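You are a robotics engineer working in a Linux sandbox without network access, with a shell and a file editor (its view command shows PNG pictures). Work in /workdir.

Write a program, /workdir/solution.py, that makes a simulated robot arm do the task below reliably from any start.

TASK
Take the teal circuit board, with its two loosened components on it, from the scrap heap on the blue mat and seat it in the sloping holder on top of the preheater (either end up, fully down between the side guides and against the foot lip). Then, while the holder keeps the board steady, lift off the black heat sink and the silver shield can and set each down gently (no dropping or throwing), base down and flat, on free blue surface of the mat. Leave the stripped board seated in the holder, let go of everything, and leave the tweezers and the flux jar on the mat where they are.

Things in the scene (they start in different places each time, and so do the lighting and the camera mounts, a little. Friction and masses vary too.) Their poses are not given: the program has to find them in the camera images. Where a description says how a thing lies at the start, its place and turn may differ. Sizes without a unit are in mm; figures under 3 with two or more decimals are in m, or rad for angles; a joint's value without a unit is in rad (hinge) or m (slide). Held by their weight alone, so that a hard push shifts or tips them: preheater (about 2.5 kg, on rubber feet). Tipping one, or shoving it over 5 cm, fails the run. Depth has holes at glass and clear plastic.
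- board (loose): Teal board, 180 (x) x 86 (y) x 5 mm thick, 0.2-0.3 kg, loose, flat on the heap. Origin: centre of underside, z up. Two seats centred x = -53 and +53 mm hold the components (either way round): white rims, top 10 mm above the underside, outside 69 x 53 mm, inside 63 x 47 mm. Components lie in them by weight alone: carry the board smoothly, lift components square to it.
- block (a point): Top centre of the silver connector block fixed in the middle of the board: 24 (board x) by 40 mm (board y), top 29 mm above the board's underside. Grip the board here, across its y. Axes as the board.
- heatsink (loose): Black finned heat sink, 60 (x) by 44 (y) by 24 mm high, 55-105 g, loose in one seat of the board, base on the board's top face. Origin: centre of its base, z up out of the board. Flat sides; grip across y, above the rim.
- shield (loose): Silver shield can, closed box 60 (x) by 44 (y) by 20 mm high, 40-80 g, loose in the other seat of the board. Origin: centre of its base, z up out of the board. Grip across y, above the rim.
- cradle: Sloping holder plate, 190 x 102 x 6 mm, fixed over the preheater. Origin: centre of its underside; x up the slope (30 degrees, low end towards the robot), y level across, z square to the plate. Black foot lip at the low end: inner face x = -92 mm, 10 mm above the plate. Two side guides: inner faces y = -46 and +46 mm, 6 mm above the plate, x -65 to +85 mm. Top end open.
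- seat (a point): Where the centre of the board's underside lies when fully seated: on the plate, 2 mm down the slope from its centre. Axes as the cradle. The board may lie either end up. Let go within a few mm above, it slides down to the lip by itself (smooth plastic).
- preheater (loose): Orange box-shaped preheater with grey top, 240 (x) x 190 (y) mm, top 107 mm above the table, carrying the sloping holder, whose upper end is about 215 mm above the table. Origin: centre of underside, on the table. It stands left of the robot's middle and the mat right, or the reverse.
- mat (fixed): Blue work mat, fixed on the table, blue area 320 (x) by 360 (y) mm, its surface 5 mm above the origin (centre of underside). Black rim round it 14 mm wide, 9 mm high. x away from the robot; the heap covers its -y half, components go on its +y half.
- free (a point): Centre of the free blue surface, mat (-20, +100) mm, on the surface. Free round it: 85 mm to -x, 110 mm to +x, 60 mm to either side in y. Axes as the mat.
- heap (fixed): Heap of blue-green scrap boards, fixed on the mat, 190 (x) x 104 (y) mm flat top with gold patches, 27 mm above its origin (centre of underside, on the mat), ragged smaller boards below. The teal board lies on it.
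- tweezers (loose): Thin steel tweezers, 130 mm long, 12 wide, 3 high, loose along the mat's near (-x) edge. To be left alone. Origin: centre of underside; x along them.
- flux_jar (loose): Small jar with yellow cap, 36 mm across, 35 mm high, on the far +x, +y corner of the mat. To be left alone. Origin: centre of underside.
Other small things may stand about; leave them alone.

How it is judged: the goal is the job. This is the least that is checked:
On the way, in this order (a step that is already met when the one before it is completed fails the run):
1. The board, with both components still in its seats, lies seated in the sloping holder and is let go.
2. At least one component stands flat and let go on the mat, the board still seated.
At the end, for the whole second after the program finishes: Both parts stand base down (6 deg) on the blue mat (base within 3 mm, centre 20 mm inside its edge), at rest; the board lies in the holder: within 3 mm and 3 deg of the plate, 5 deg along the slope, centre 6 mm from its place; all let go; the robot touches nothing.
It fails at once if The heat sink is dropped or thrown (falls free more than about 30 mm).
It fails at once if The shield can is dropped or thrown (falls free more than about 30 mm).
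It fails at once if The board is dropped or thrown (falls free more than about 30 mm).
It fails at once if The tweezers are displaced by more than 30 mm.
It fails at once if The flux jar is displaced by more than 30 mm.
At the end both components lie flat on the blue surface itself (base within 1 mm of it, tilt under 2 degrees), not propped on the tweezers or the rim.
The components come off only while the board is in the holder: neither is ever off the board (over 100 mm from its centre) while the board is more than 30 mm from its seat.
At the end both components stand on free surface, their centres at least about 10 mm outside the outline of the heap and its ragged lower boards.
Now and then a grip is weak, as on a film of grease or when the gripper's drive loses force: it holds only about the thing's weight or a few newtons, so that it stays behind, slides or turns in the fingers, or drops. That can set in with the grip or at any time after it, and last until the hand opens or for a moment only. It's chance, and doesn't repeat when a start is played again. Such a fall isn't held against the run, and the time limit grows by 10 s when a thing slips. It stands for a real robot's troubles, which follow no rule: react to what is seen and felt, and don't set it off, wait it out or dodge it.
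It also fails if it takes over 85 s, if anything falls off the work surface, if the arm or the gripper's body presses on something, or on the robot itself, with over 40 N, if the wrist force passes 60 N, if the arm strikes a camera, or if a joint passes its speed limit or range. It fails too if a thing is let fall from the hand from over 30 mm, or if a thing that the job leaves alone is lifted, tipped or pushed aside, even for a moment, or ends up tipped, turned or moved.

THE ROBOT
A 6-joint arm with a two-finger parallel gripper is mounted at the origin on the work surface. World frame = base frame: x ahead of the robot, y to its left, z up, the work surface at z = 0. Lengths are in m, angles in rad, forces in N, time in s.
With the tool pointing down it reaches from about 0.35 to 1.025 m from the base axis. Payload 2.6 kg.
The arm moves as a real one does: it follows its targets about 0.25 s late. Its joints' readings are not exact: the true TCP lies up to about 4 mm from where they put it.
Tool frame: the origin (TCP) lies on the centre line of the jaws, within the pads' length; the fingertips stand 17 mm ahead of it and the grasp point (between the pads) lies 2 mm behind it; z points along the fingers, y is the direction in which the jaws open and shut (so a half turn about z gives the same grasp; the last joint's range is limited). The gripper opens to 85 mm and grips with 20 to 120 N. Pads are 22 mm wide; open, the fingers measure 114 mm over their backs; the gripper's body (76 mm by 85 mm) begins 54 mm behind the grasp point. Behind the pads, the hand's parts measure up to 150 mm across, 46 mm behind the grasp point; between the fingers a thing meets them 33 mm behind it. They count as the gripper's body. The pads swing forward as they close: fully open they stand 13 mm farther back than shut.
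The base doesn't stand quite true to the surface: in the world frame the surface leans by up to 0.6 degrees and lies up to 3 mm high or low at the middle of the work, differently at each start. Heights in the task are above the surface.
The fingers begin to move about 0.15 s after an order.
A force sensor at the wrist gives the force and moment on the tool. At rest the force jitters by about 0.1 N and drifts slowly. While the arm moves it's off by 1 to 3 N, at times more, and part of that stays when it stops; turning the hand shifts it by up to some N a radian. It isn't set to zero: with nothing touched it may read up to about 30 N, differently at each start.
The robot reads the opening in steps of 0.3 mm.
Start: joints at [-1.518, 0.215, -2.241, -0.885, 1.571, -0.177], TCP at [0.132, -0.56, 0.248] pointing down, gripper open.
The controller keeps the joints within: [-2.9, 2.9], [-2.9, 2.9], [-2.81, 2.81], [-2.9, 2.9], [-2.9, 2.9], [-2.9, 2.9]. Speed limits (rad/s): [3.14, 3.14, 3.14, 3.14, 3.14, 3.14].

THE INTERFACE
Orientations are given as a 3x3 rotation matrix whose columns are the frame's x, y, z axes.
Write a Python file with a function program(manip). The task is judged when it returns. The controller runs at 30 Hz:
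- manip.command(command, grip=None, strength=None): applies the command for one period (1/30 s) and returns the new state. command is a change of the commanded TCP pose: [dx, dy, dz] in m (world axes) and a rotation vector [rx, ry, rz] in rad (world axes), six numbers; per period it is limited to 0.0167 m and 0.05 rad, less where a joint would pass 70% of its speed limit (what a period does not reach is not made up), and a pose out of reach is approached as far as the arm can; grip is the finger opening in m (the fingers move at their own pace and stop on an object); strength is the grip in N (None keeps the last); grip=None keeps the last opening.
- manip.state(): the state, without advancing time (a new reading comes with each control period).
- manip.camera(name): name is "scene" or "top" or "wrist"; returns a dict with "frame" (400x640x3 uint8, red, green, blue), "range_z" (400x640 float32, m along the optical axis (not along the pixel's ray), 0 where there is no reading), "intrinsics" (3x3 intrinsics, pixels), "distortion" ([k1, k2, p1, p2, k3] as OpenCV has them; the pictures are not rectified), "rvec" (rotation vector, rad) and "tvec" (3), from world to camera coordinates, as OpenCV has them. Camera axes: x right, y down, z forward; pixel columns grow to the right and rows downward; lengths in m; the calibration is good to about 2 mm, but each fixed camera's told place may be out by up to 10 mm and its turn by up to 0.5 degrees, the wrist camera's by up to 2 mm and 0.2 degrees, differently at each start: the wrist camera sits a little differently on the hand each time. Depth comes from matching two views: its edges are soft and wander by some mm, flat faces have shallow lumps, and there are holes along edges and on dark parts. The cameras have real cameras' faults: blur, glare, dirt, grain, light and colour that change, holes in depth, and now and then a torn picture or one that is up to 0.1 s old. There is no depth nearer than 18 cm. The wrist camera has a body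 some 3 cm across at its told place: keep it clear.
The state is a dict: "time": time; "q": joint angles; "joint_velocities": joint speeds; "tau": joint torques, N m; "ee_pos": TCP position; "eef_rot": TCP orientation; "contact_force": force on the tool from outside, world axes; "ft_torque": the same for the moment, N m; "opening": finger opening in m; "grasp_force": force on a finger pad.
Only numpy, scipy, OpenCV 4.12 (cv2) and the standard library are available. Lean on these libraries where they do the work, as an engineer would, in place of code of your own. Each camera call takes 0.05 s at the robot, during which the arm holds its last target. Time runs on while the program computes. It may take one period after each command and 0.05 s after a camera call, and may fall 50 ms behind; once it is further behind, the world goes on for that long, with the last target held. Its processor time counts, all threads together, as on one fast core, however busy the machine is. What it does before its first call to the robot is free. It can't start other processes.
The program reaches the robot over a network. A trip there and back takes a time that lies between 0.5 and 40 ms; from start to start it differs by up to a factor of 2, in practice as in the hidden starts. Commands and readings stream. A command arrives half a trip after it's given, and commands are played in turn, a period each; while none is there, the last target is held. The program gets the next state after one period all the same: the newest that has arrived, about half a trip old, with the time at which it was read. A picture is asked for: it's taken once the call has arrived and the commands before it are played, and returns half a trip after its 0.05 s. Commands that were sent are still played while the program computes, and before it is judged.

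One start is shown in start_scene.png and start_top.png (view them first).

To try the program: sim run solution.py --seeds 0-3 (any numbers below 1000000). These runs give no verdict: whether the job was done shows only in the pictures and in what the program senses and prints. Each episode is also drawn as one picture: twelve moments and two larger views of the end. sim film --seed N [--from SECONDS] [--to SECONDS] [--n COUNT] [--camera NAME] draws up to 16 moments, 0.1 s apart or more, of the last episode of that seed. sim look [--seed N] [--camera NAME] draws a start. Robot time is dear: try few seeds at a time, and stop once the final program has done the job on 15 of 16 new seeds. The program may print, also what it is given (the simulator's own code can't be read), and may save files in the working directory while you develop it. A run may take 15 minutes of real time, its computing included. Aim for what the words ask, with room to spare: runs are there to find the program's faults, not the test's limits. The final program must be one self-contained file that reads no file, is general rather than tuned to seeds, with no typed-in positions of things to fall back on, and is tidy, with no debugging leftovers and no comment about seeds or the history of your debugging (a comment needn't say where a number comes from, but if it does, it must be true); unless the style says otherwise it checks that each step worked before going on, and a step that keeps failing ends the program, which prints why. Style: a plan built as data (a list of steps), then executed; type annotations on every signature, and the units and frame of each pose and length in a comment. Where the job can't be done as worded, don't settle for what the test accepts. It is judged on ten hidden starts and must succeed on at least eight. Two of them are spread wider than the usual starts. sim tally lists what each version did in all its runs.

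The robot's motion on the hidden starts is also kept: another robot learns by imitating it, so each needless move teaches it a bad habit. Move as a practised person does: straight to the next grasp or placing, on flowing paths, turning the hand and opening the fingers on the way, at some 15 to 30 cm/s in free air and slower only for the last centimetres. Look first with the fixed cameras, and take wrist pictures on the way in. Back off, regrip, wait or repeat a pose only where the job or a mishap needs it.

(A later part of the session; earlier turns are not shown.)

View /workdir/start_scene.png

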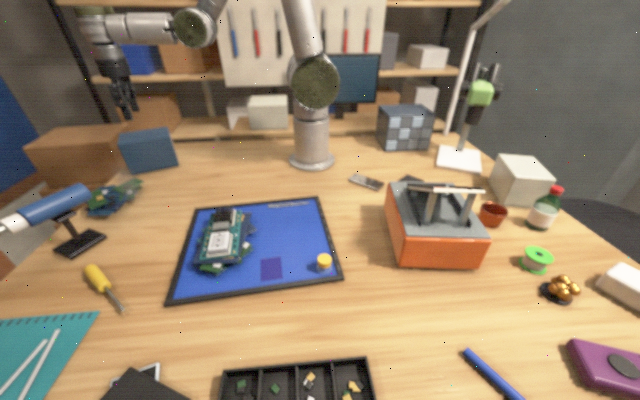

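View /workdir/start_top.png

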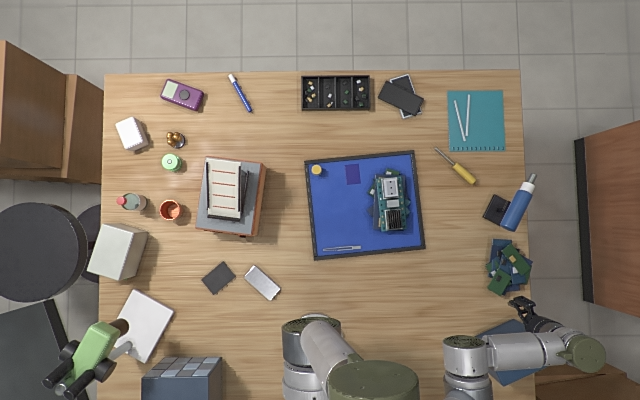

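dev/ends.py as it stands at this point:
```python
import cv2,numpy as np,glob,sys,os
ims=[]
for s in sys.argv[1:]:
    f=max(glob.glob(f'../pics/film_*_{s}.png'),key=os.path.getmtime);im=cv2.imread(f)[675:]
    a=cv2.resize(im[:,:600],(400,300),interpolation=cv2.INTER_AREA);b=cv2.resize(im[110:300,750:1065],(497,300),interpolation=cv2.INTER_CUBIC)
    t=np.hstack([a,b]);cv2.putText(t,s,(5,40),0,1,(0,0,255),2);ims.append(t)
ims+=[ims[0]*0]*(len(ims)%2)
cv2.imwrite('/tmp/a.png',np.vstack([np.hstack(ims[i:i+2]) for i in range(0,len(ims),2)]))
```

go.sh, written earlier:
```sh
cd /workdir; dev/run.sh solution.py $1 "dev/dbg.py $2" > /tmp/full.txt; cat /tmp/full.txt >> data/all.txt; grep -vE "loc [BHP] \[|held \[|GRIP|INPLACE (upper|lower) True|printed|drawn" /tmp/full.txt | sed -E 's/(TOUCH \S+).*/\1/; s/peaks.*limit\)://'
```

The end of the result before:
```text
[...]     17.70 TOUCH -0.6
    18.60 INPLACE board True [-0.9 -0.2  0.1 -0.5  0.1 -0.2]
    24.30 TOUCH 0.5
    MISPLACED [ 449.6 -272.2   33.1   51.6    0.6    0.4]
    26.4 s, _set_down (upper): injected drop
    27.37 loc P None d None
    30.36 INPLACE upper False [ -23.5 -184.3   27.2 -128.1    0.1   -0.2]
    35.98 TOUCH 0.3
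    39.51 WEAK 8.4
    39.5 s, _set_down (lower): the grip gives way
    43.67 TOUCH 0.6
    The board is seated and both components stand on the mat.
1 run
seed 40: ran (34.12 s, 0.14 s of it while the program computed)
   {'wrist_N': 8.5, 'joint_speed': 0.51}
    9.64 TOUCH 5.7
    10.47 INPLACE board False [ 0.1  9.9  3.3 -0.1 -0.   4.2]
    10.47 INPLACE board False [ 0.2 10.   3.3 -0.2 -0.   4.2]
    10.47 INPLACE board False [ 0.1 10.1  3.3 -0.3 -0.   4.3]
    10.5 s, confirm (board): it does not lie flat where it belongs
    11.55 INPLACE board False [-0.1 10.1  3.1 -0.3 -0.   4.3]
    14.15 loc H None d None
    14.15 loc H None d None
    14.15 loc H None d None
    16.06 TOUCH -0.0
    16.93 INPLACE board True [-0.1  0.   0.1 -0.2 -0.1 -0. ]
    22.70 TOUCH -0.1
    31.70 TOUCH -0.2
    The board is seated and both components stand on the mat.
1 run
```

```bash
cd /workdir; echo "MODE='B'" > /tmp/mode.py; sh dev/go.sh 43 "/tmp/mode.py dev/inject.py"; cd dev; python3 ends.py 36 40 43
```

View /tmp/a.png

```text
seed 43: ran (36.03 s, 0.31 s of it while the program computed)
   {'wrist_N': 15.11, 'joint_speed': 0.38}
    8.26 TOUCH 3.6
    9.12 INPLACE board True [ 0.8 -0.2  0.9 -0.2 -0.1 -0.2]
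    13.99 TOUCH 1.2
    MISPLACED [649.7 308.8  -1.3   6.    0.1  -0.2]
    15.9 s, _set_down (upper): injected drop
    16.86 loc P None d None
    16.86 loc P None d None
    16.86 loc P None d None
    19.49 INPLACE upper False [206.9 385.3  -3.   92.7  -0.1  -0.2]
    25.87 TOUCH 0.9
    29.4 s, _set_down (lower): the grip gives way
    33.58 TOUCH 0.6
    The board is seated and both components stand on the mat.
1 run
```

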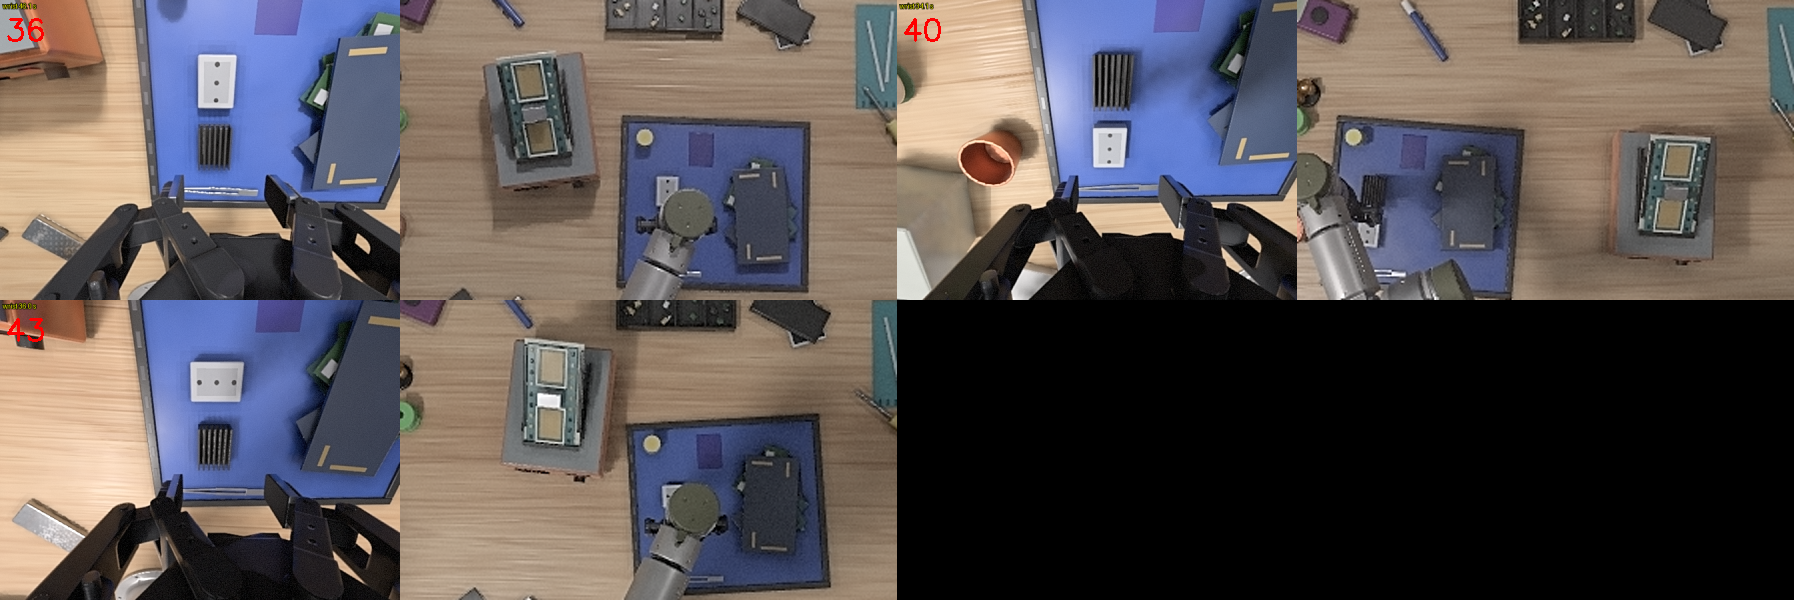

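```bash
cd /workdir; md5sum solution.py; sim run solution.py --seeds 100-103 2>&1 | tee -a data/final.txt; cd dev; python3 ends.py 100 101 102 103
```

View /tmp/a.png

```text
9c5c1b1a03d45295a7d29b2387976d6c  solution.py
seed 100: ran (23.72 s, 0.15 s of it while the program computed)
  peaks (forces smoothed over 0.04 s; joint_speed as a share of its limit): {'wrist_N': 9.53, 'joint_speed': 0.34}
  printed:
    The board is seated and both components stand on the mat.
seed 101: ran (26.91 s, 0.17 s of it while the program computed)
  peaks (forces smoothed over 0.04 s; joint_speed as a share of its limit): {'wrist_N': 9.74, 'joint_speed': 0.41}
  printed:
    The board is seated and both components stand on the mat.
seed 102: ran (27.07 s, 0.17 s of it while the program computed)
  peaks (forces smoothed over 0.04 s; joint_speed as a share of its limit): {'wrist_N': 11.31, 'joint_speed': 0.37}
  printed:
    4.2 s, seat (board): the grip gives way
    The board is seated and both components stand on the mat.
seed 103: ran (27.53 s, 0.18 s of it while the program computed)
  peaks (forces smoothed over 0.04 s; joint_speed as a share of its limit): {'wrist_N': 10.59, 'joint_speed': 0.5}
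  printed:
    The board is seated and both components stand on the mat.
seed 100 drawn, picture: /workdir/pics/film_81_100.png
seed 101 drawn, picture: /workdir/pics/film_81_101.png
seed 102 drawn, picture: /workdir/pics/film_81_102.png
seed 103 drawn, picture: /workdir/pics/film_81_103.png
4 run
```

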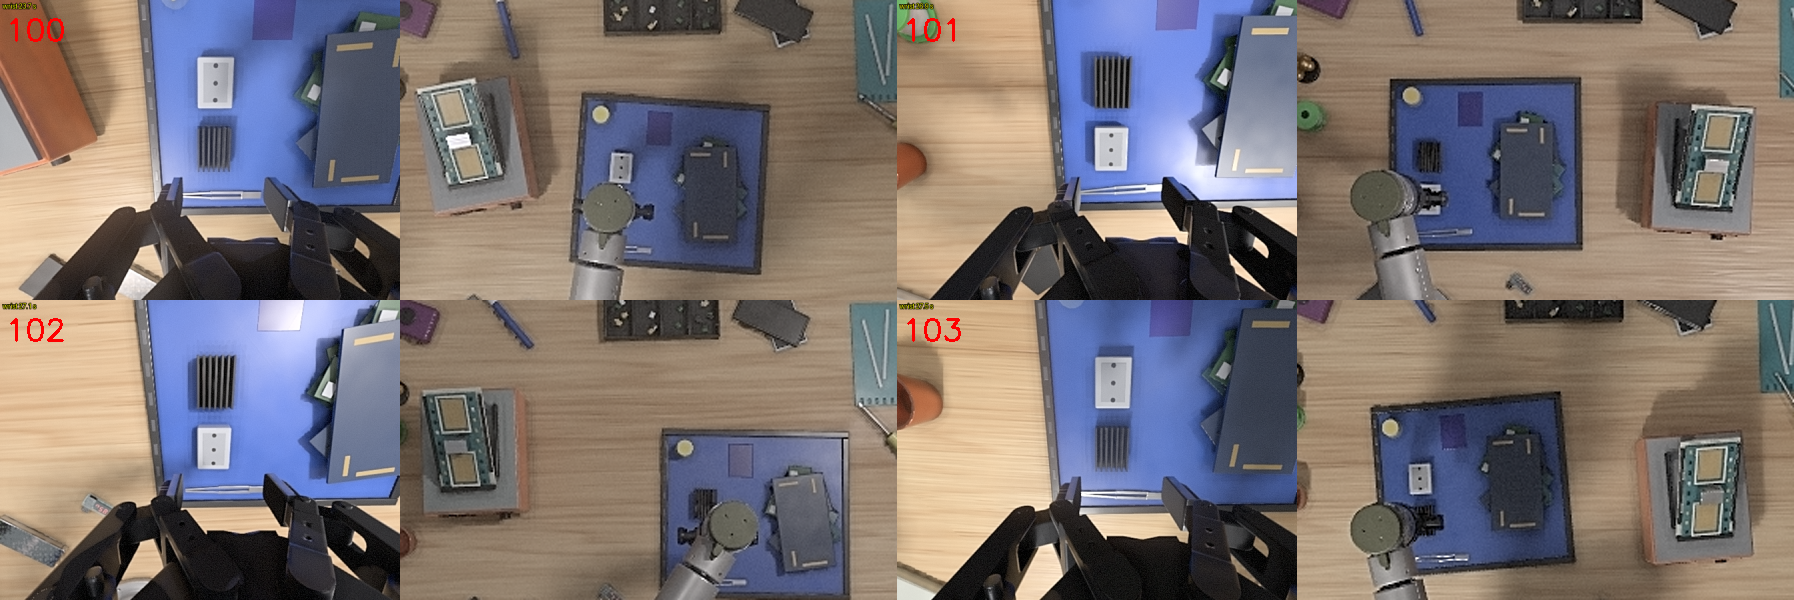

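```bash
cd /workdir; sim run solution.py --seeds 104-107 2>&1 | tee -a data/final.txt | grep -v drawn; cd dev; python3 ends.py 104 105 106 107
```

View /tmp/a.png

```text
seed 104: ran (24.17 s, 0.17 s of it while the program computed)
  peaks (forces smoothed over 0.04 s; joint_speed as a share of its limit): {'wrist_N': 8.09, 'joint_speed': 0.31}
  printed:
    The board is seated and both components stand on the mat.
seed 105: ran (24.22 s, 0.21 s of it while the program computed)
  peaks (forces smoothed over 0.04 s; joint_speed as a share of its limit): {'wrist_N': 11.76, 'joint_speed': 0.47}
  printed:
    The board is seated and both components stand on the mat.
seed 106: ran (26.52 s, 0.19 s of it while the program computed)
  peaks (forces smoothed over 0.04 s; joint_speed as a share of its limit): {'wrist_N': 7.51, 'joint_speed': 0.47}
  printed:
    The board is seated and both components stand on the mat.
seed 107: ran (25.52 s, 0.13 s of it while the program computed)
  peaks (forces smoothed over 0.04 s; joint_speed as a share of its limit): {'wrist_N': 10.47, 'joint_speed': 0.5}
  printed:
    4.3 s, seat (board): the grip gives way
    The board is seated and both components stand on the mat.
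4 run
```

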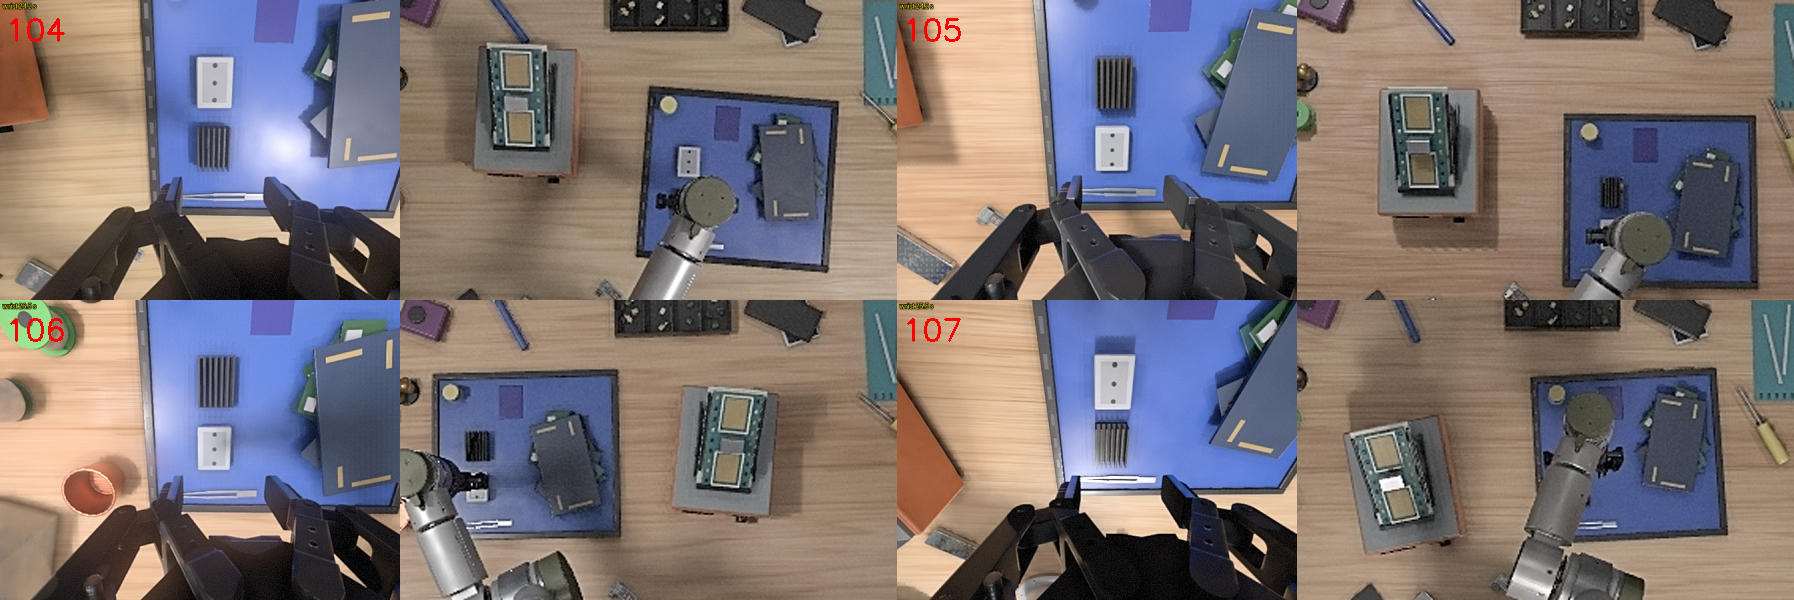

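```bash
cd /workdir; sim run solution.py --seeds 108-111 2>&1 | tee -a data/final.txt | grep -v drawn; cd dev; python3 ends.py 108 109 110 111
```

View /tmp/a.png

```text
seed 108: ran (25.02 s, 0.18 s of it while the program computed)
  peaks (forces smoothed over 0.04 s; joint_speed as a share of its limit): {'wrist_N': 16.4, 'joint_speed': 0.45}
  printed:
    The board is seated and both components stand on the mat.
seed 109: ran (29.57 s, 0.17 s of it while the program computed)
  peaks (forces smoothed over 0.04 s; joint_speed as a share of its limit): {'wrist_N': 12.44, 'joint_speed': 0.5}
  printed:
    5.9 s, seat (board): the grip gives way
    The board is seated and both components stand on the mat.
seed 110: ran (26.77 s, 0.17 s of it while the program computed)
  peaks (forces smoothed over 0.04 s; joint_speed as a share of its limit): {'wrist_N': 7.7, 'joint_speed': 0.46}
  printed:
    The board is seated and both components stand on the mat.
seed 111: ran (23.02 s, 0.19 s of it while the program computed)
  peaks (forces smoothed over 0.04 s; joint_speed as a share of its limit): {'wrist_N': 9.58, 'joint_speed': 0.39}
  printed:
    The board is seated and both components stand on the mat.
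4 run
```

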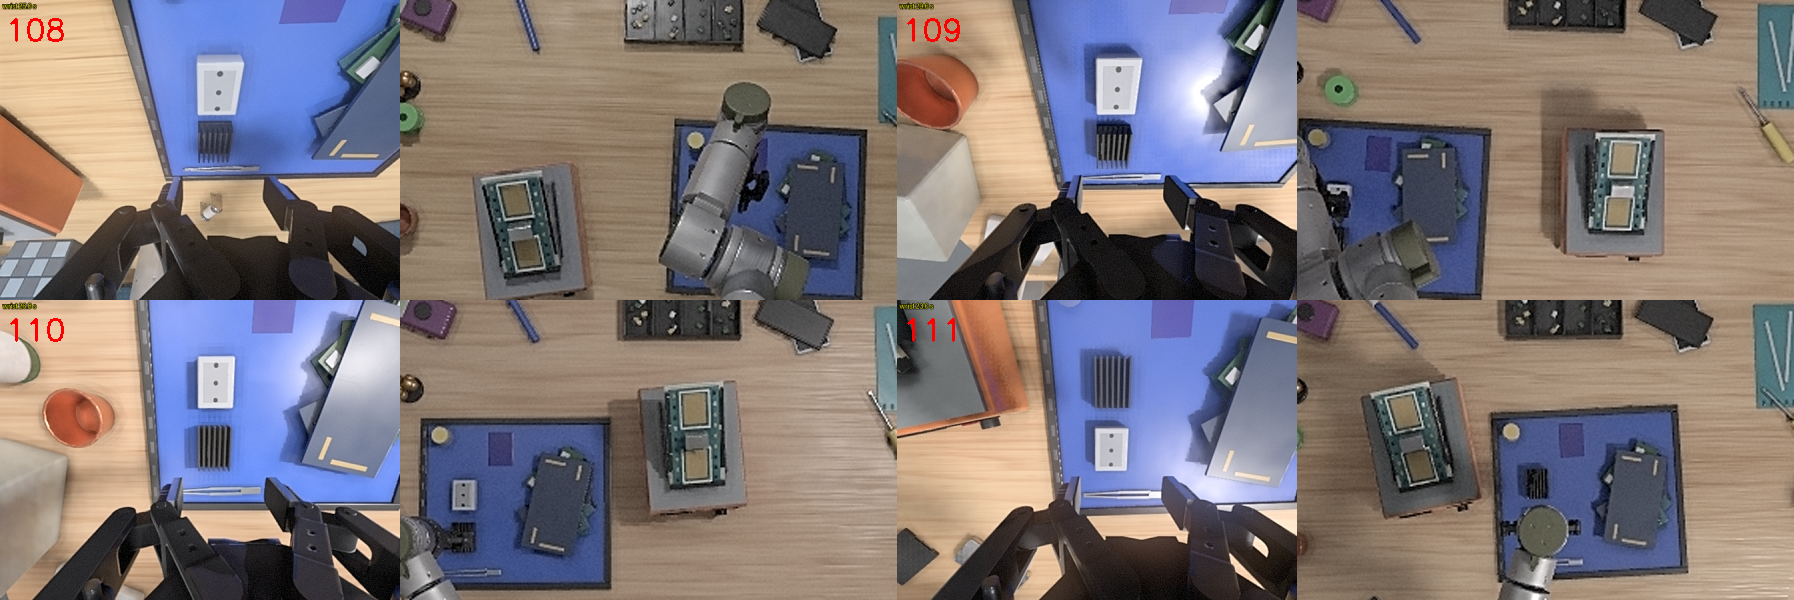

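```bash
cd /workdir; sim run solution.py --seeds 112-115 2>&1 | tee -a data/final.txt | grep -v drawn; cd dev; python3 ends.py 112 113 114 115; python3 - <<'E'
import cv2,glob,os,numpy as np
o=[]
for s in (108,109):
    im=cv2.imread(max(glob.glob(f'../pics/film_*_{s}.png'),key=os.path.getmtime))[675:]
    o.append(cv2.resize(im[60:300,200:440],None,fx=3,fy=3,interpolation=cv2.INTER_CUBIC))
cv2.imwrite('/tmp/b.png',np.hstack(o))
E
cd ..; sim tally | tail -5; md5sum solution.py; awk 'length>120' solution.py; python3 -m pyflakes solution.py 2>&1 | head
```

View /tmp/a.png

View /tmp/b.png

```text
seed 112: ran (23.95 s, 0.15 s of it while the program computed)
  peaks (forces smoothed over 0.04 s; joint_speed as a share of its limit): {'wrist_N': 11.43, 'joint_speed': 0.4}
  printed:
    11.1 s, set_down (upper): the grip gives way
    The board is seated and both components stand on the mat.
seed 113: ran (25.46 s, 0.17 s of it while the program computed)
  peaks (forces smoothed over 0.04 s; joint_speed as a share of its limit): {'wrist_N': 12.06, 'joint_speed': 0.56}
  printed:
    18.5 s, set_down (lower): the grip gives way
    The board is seated and both components stand on the mat.
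seed 114: ran (29.77 s, 0.16 s of it while the program computed)
  peaks (forces smoothed over 0.04 s; joint_speed as a share of its limit): {'wrist_N': 10.46, 'joint_speed': 0.48}
  printed:
    5.3 s, seat (board): the grip gives way
    6.4 s, seat (board): the grip gives way
    22.4 s, set_down (lower): the grip gives way
    The board is seated and both components stand on the mat.
seed 115: ran (26.47 s, 0.16 s of it while the program computed)
  peaks (forces smoothed over 0.04 s; joint_speed as a share of its limit): {'wrist_N': 7.28, 'joint_speed': 0.48}
  printed:
    The board is seated and both components stand on the mat.
4 run
version 13, dev/_logged.py: 1 runs, on seeds 38; peak wrist force 9 N, highest fall 3 mm, largest shift of a thing to be left alone 0 mm
version 14, dev/_logged.py: 1 runs, on seeds 36; peak wrist force 14 N, highest fall 4 mm, largest shift of a thing to be left alone 0 mm
version 15, dev/_logged.py: 1 runs, on seeds 40; peak wrist force 8 N, highest fall 2 mm, largest shift of a thing to be left alone 0 mm
version 16, dev/_logged.py: 1 runs, on seeds 43; peak wrist force 15 N, highest fall 2 mm, largest shift of a thing to be left alone 0 mm
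version 17, solution.py as it stands: 16 runs, on seeds 100-115; peak wrist force 16 N, highest fall 2 mm, largest shift of a thing to be left alone 0 mm
9c5c1b1a03d45295a7d29b2387976d6c  solution.py
```

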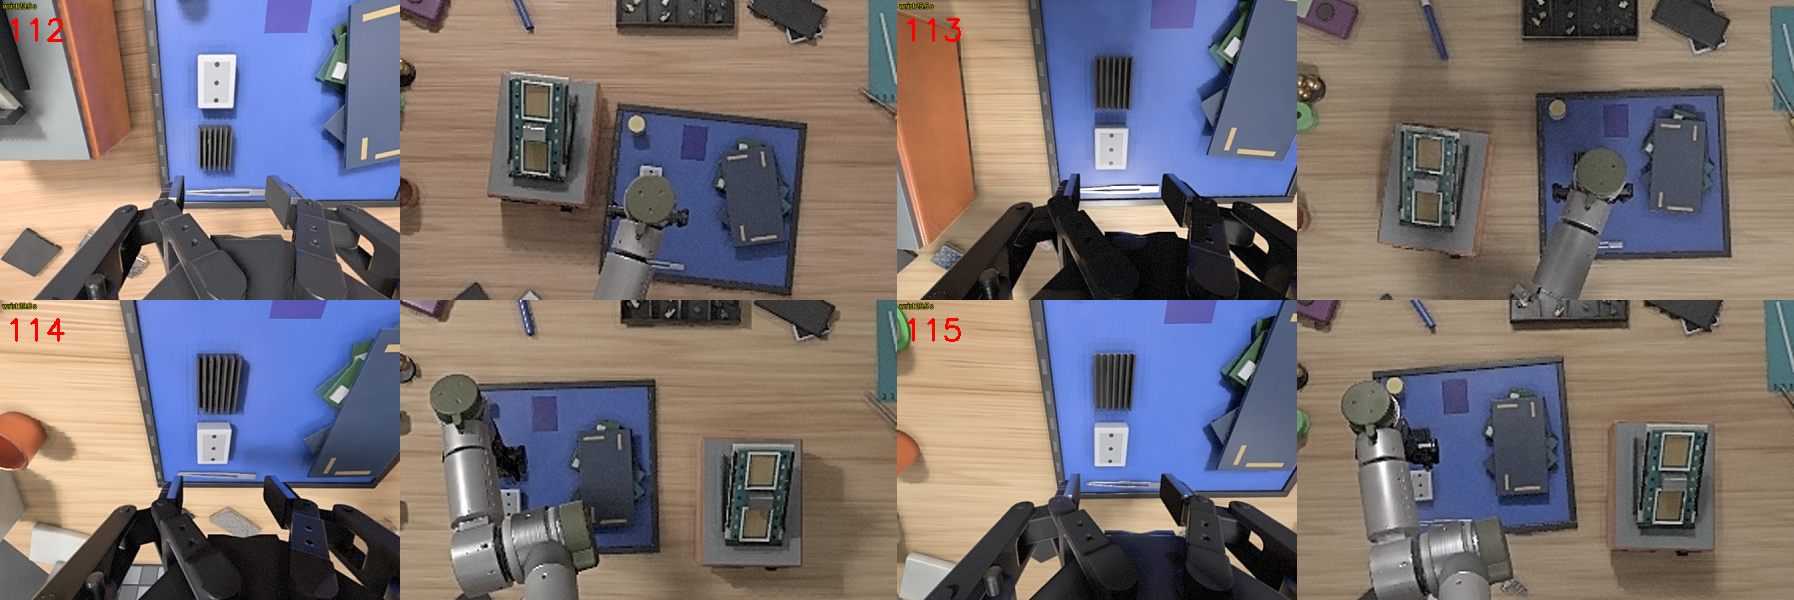

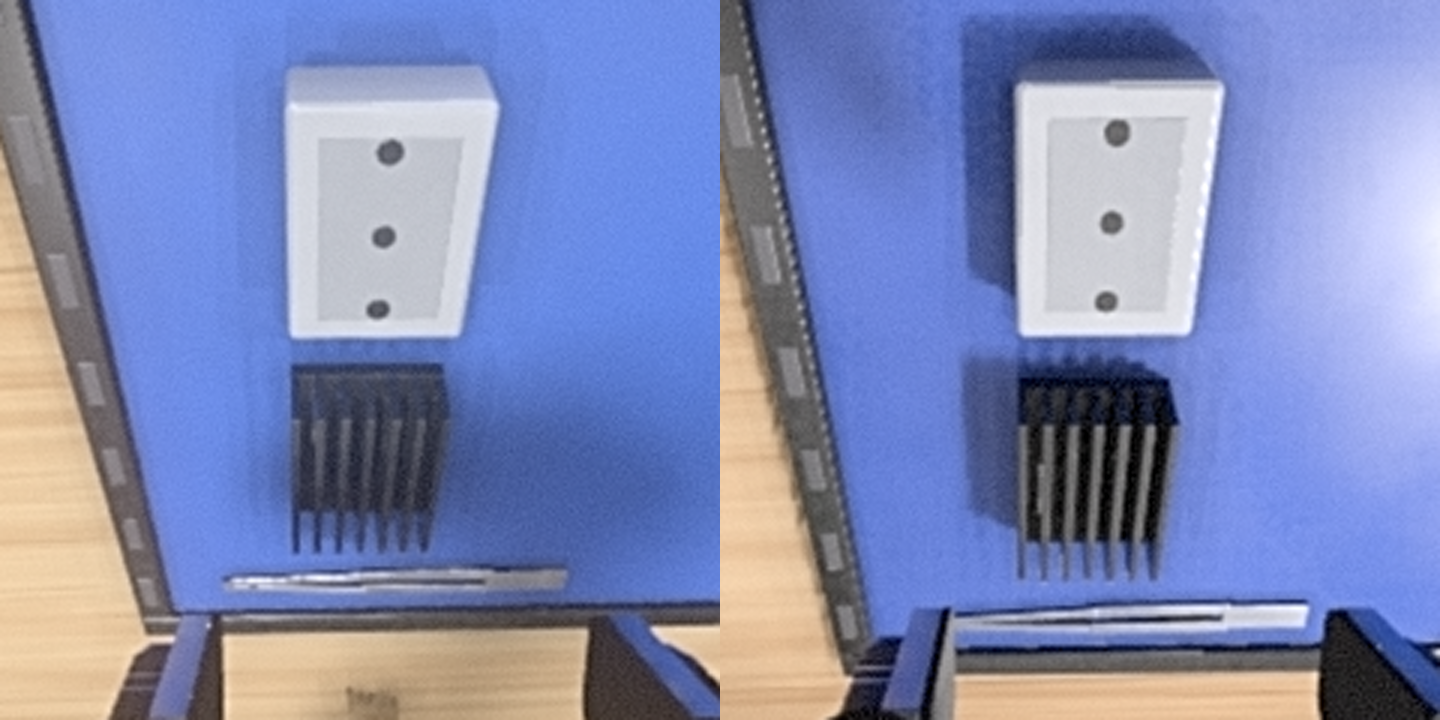

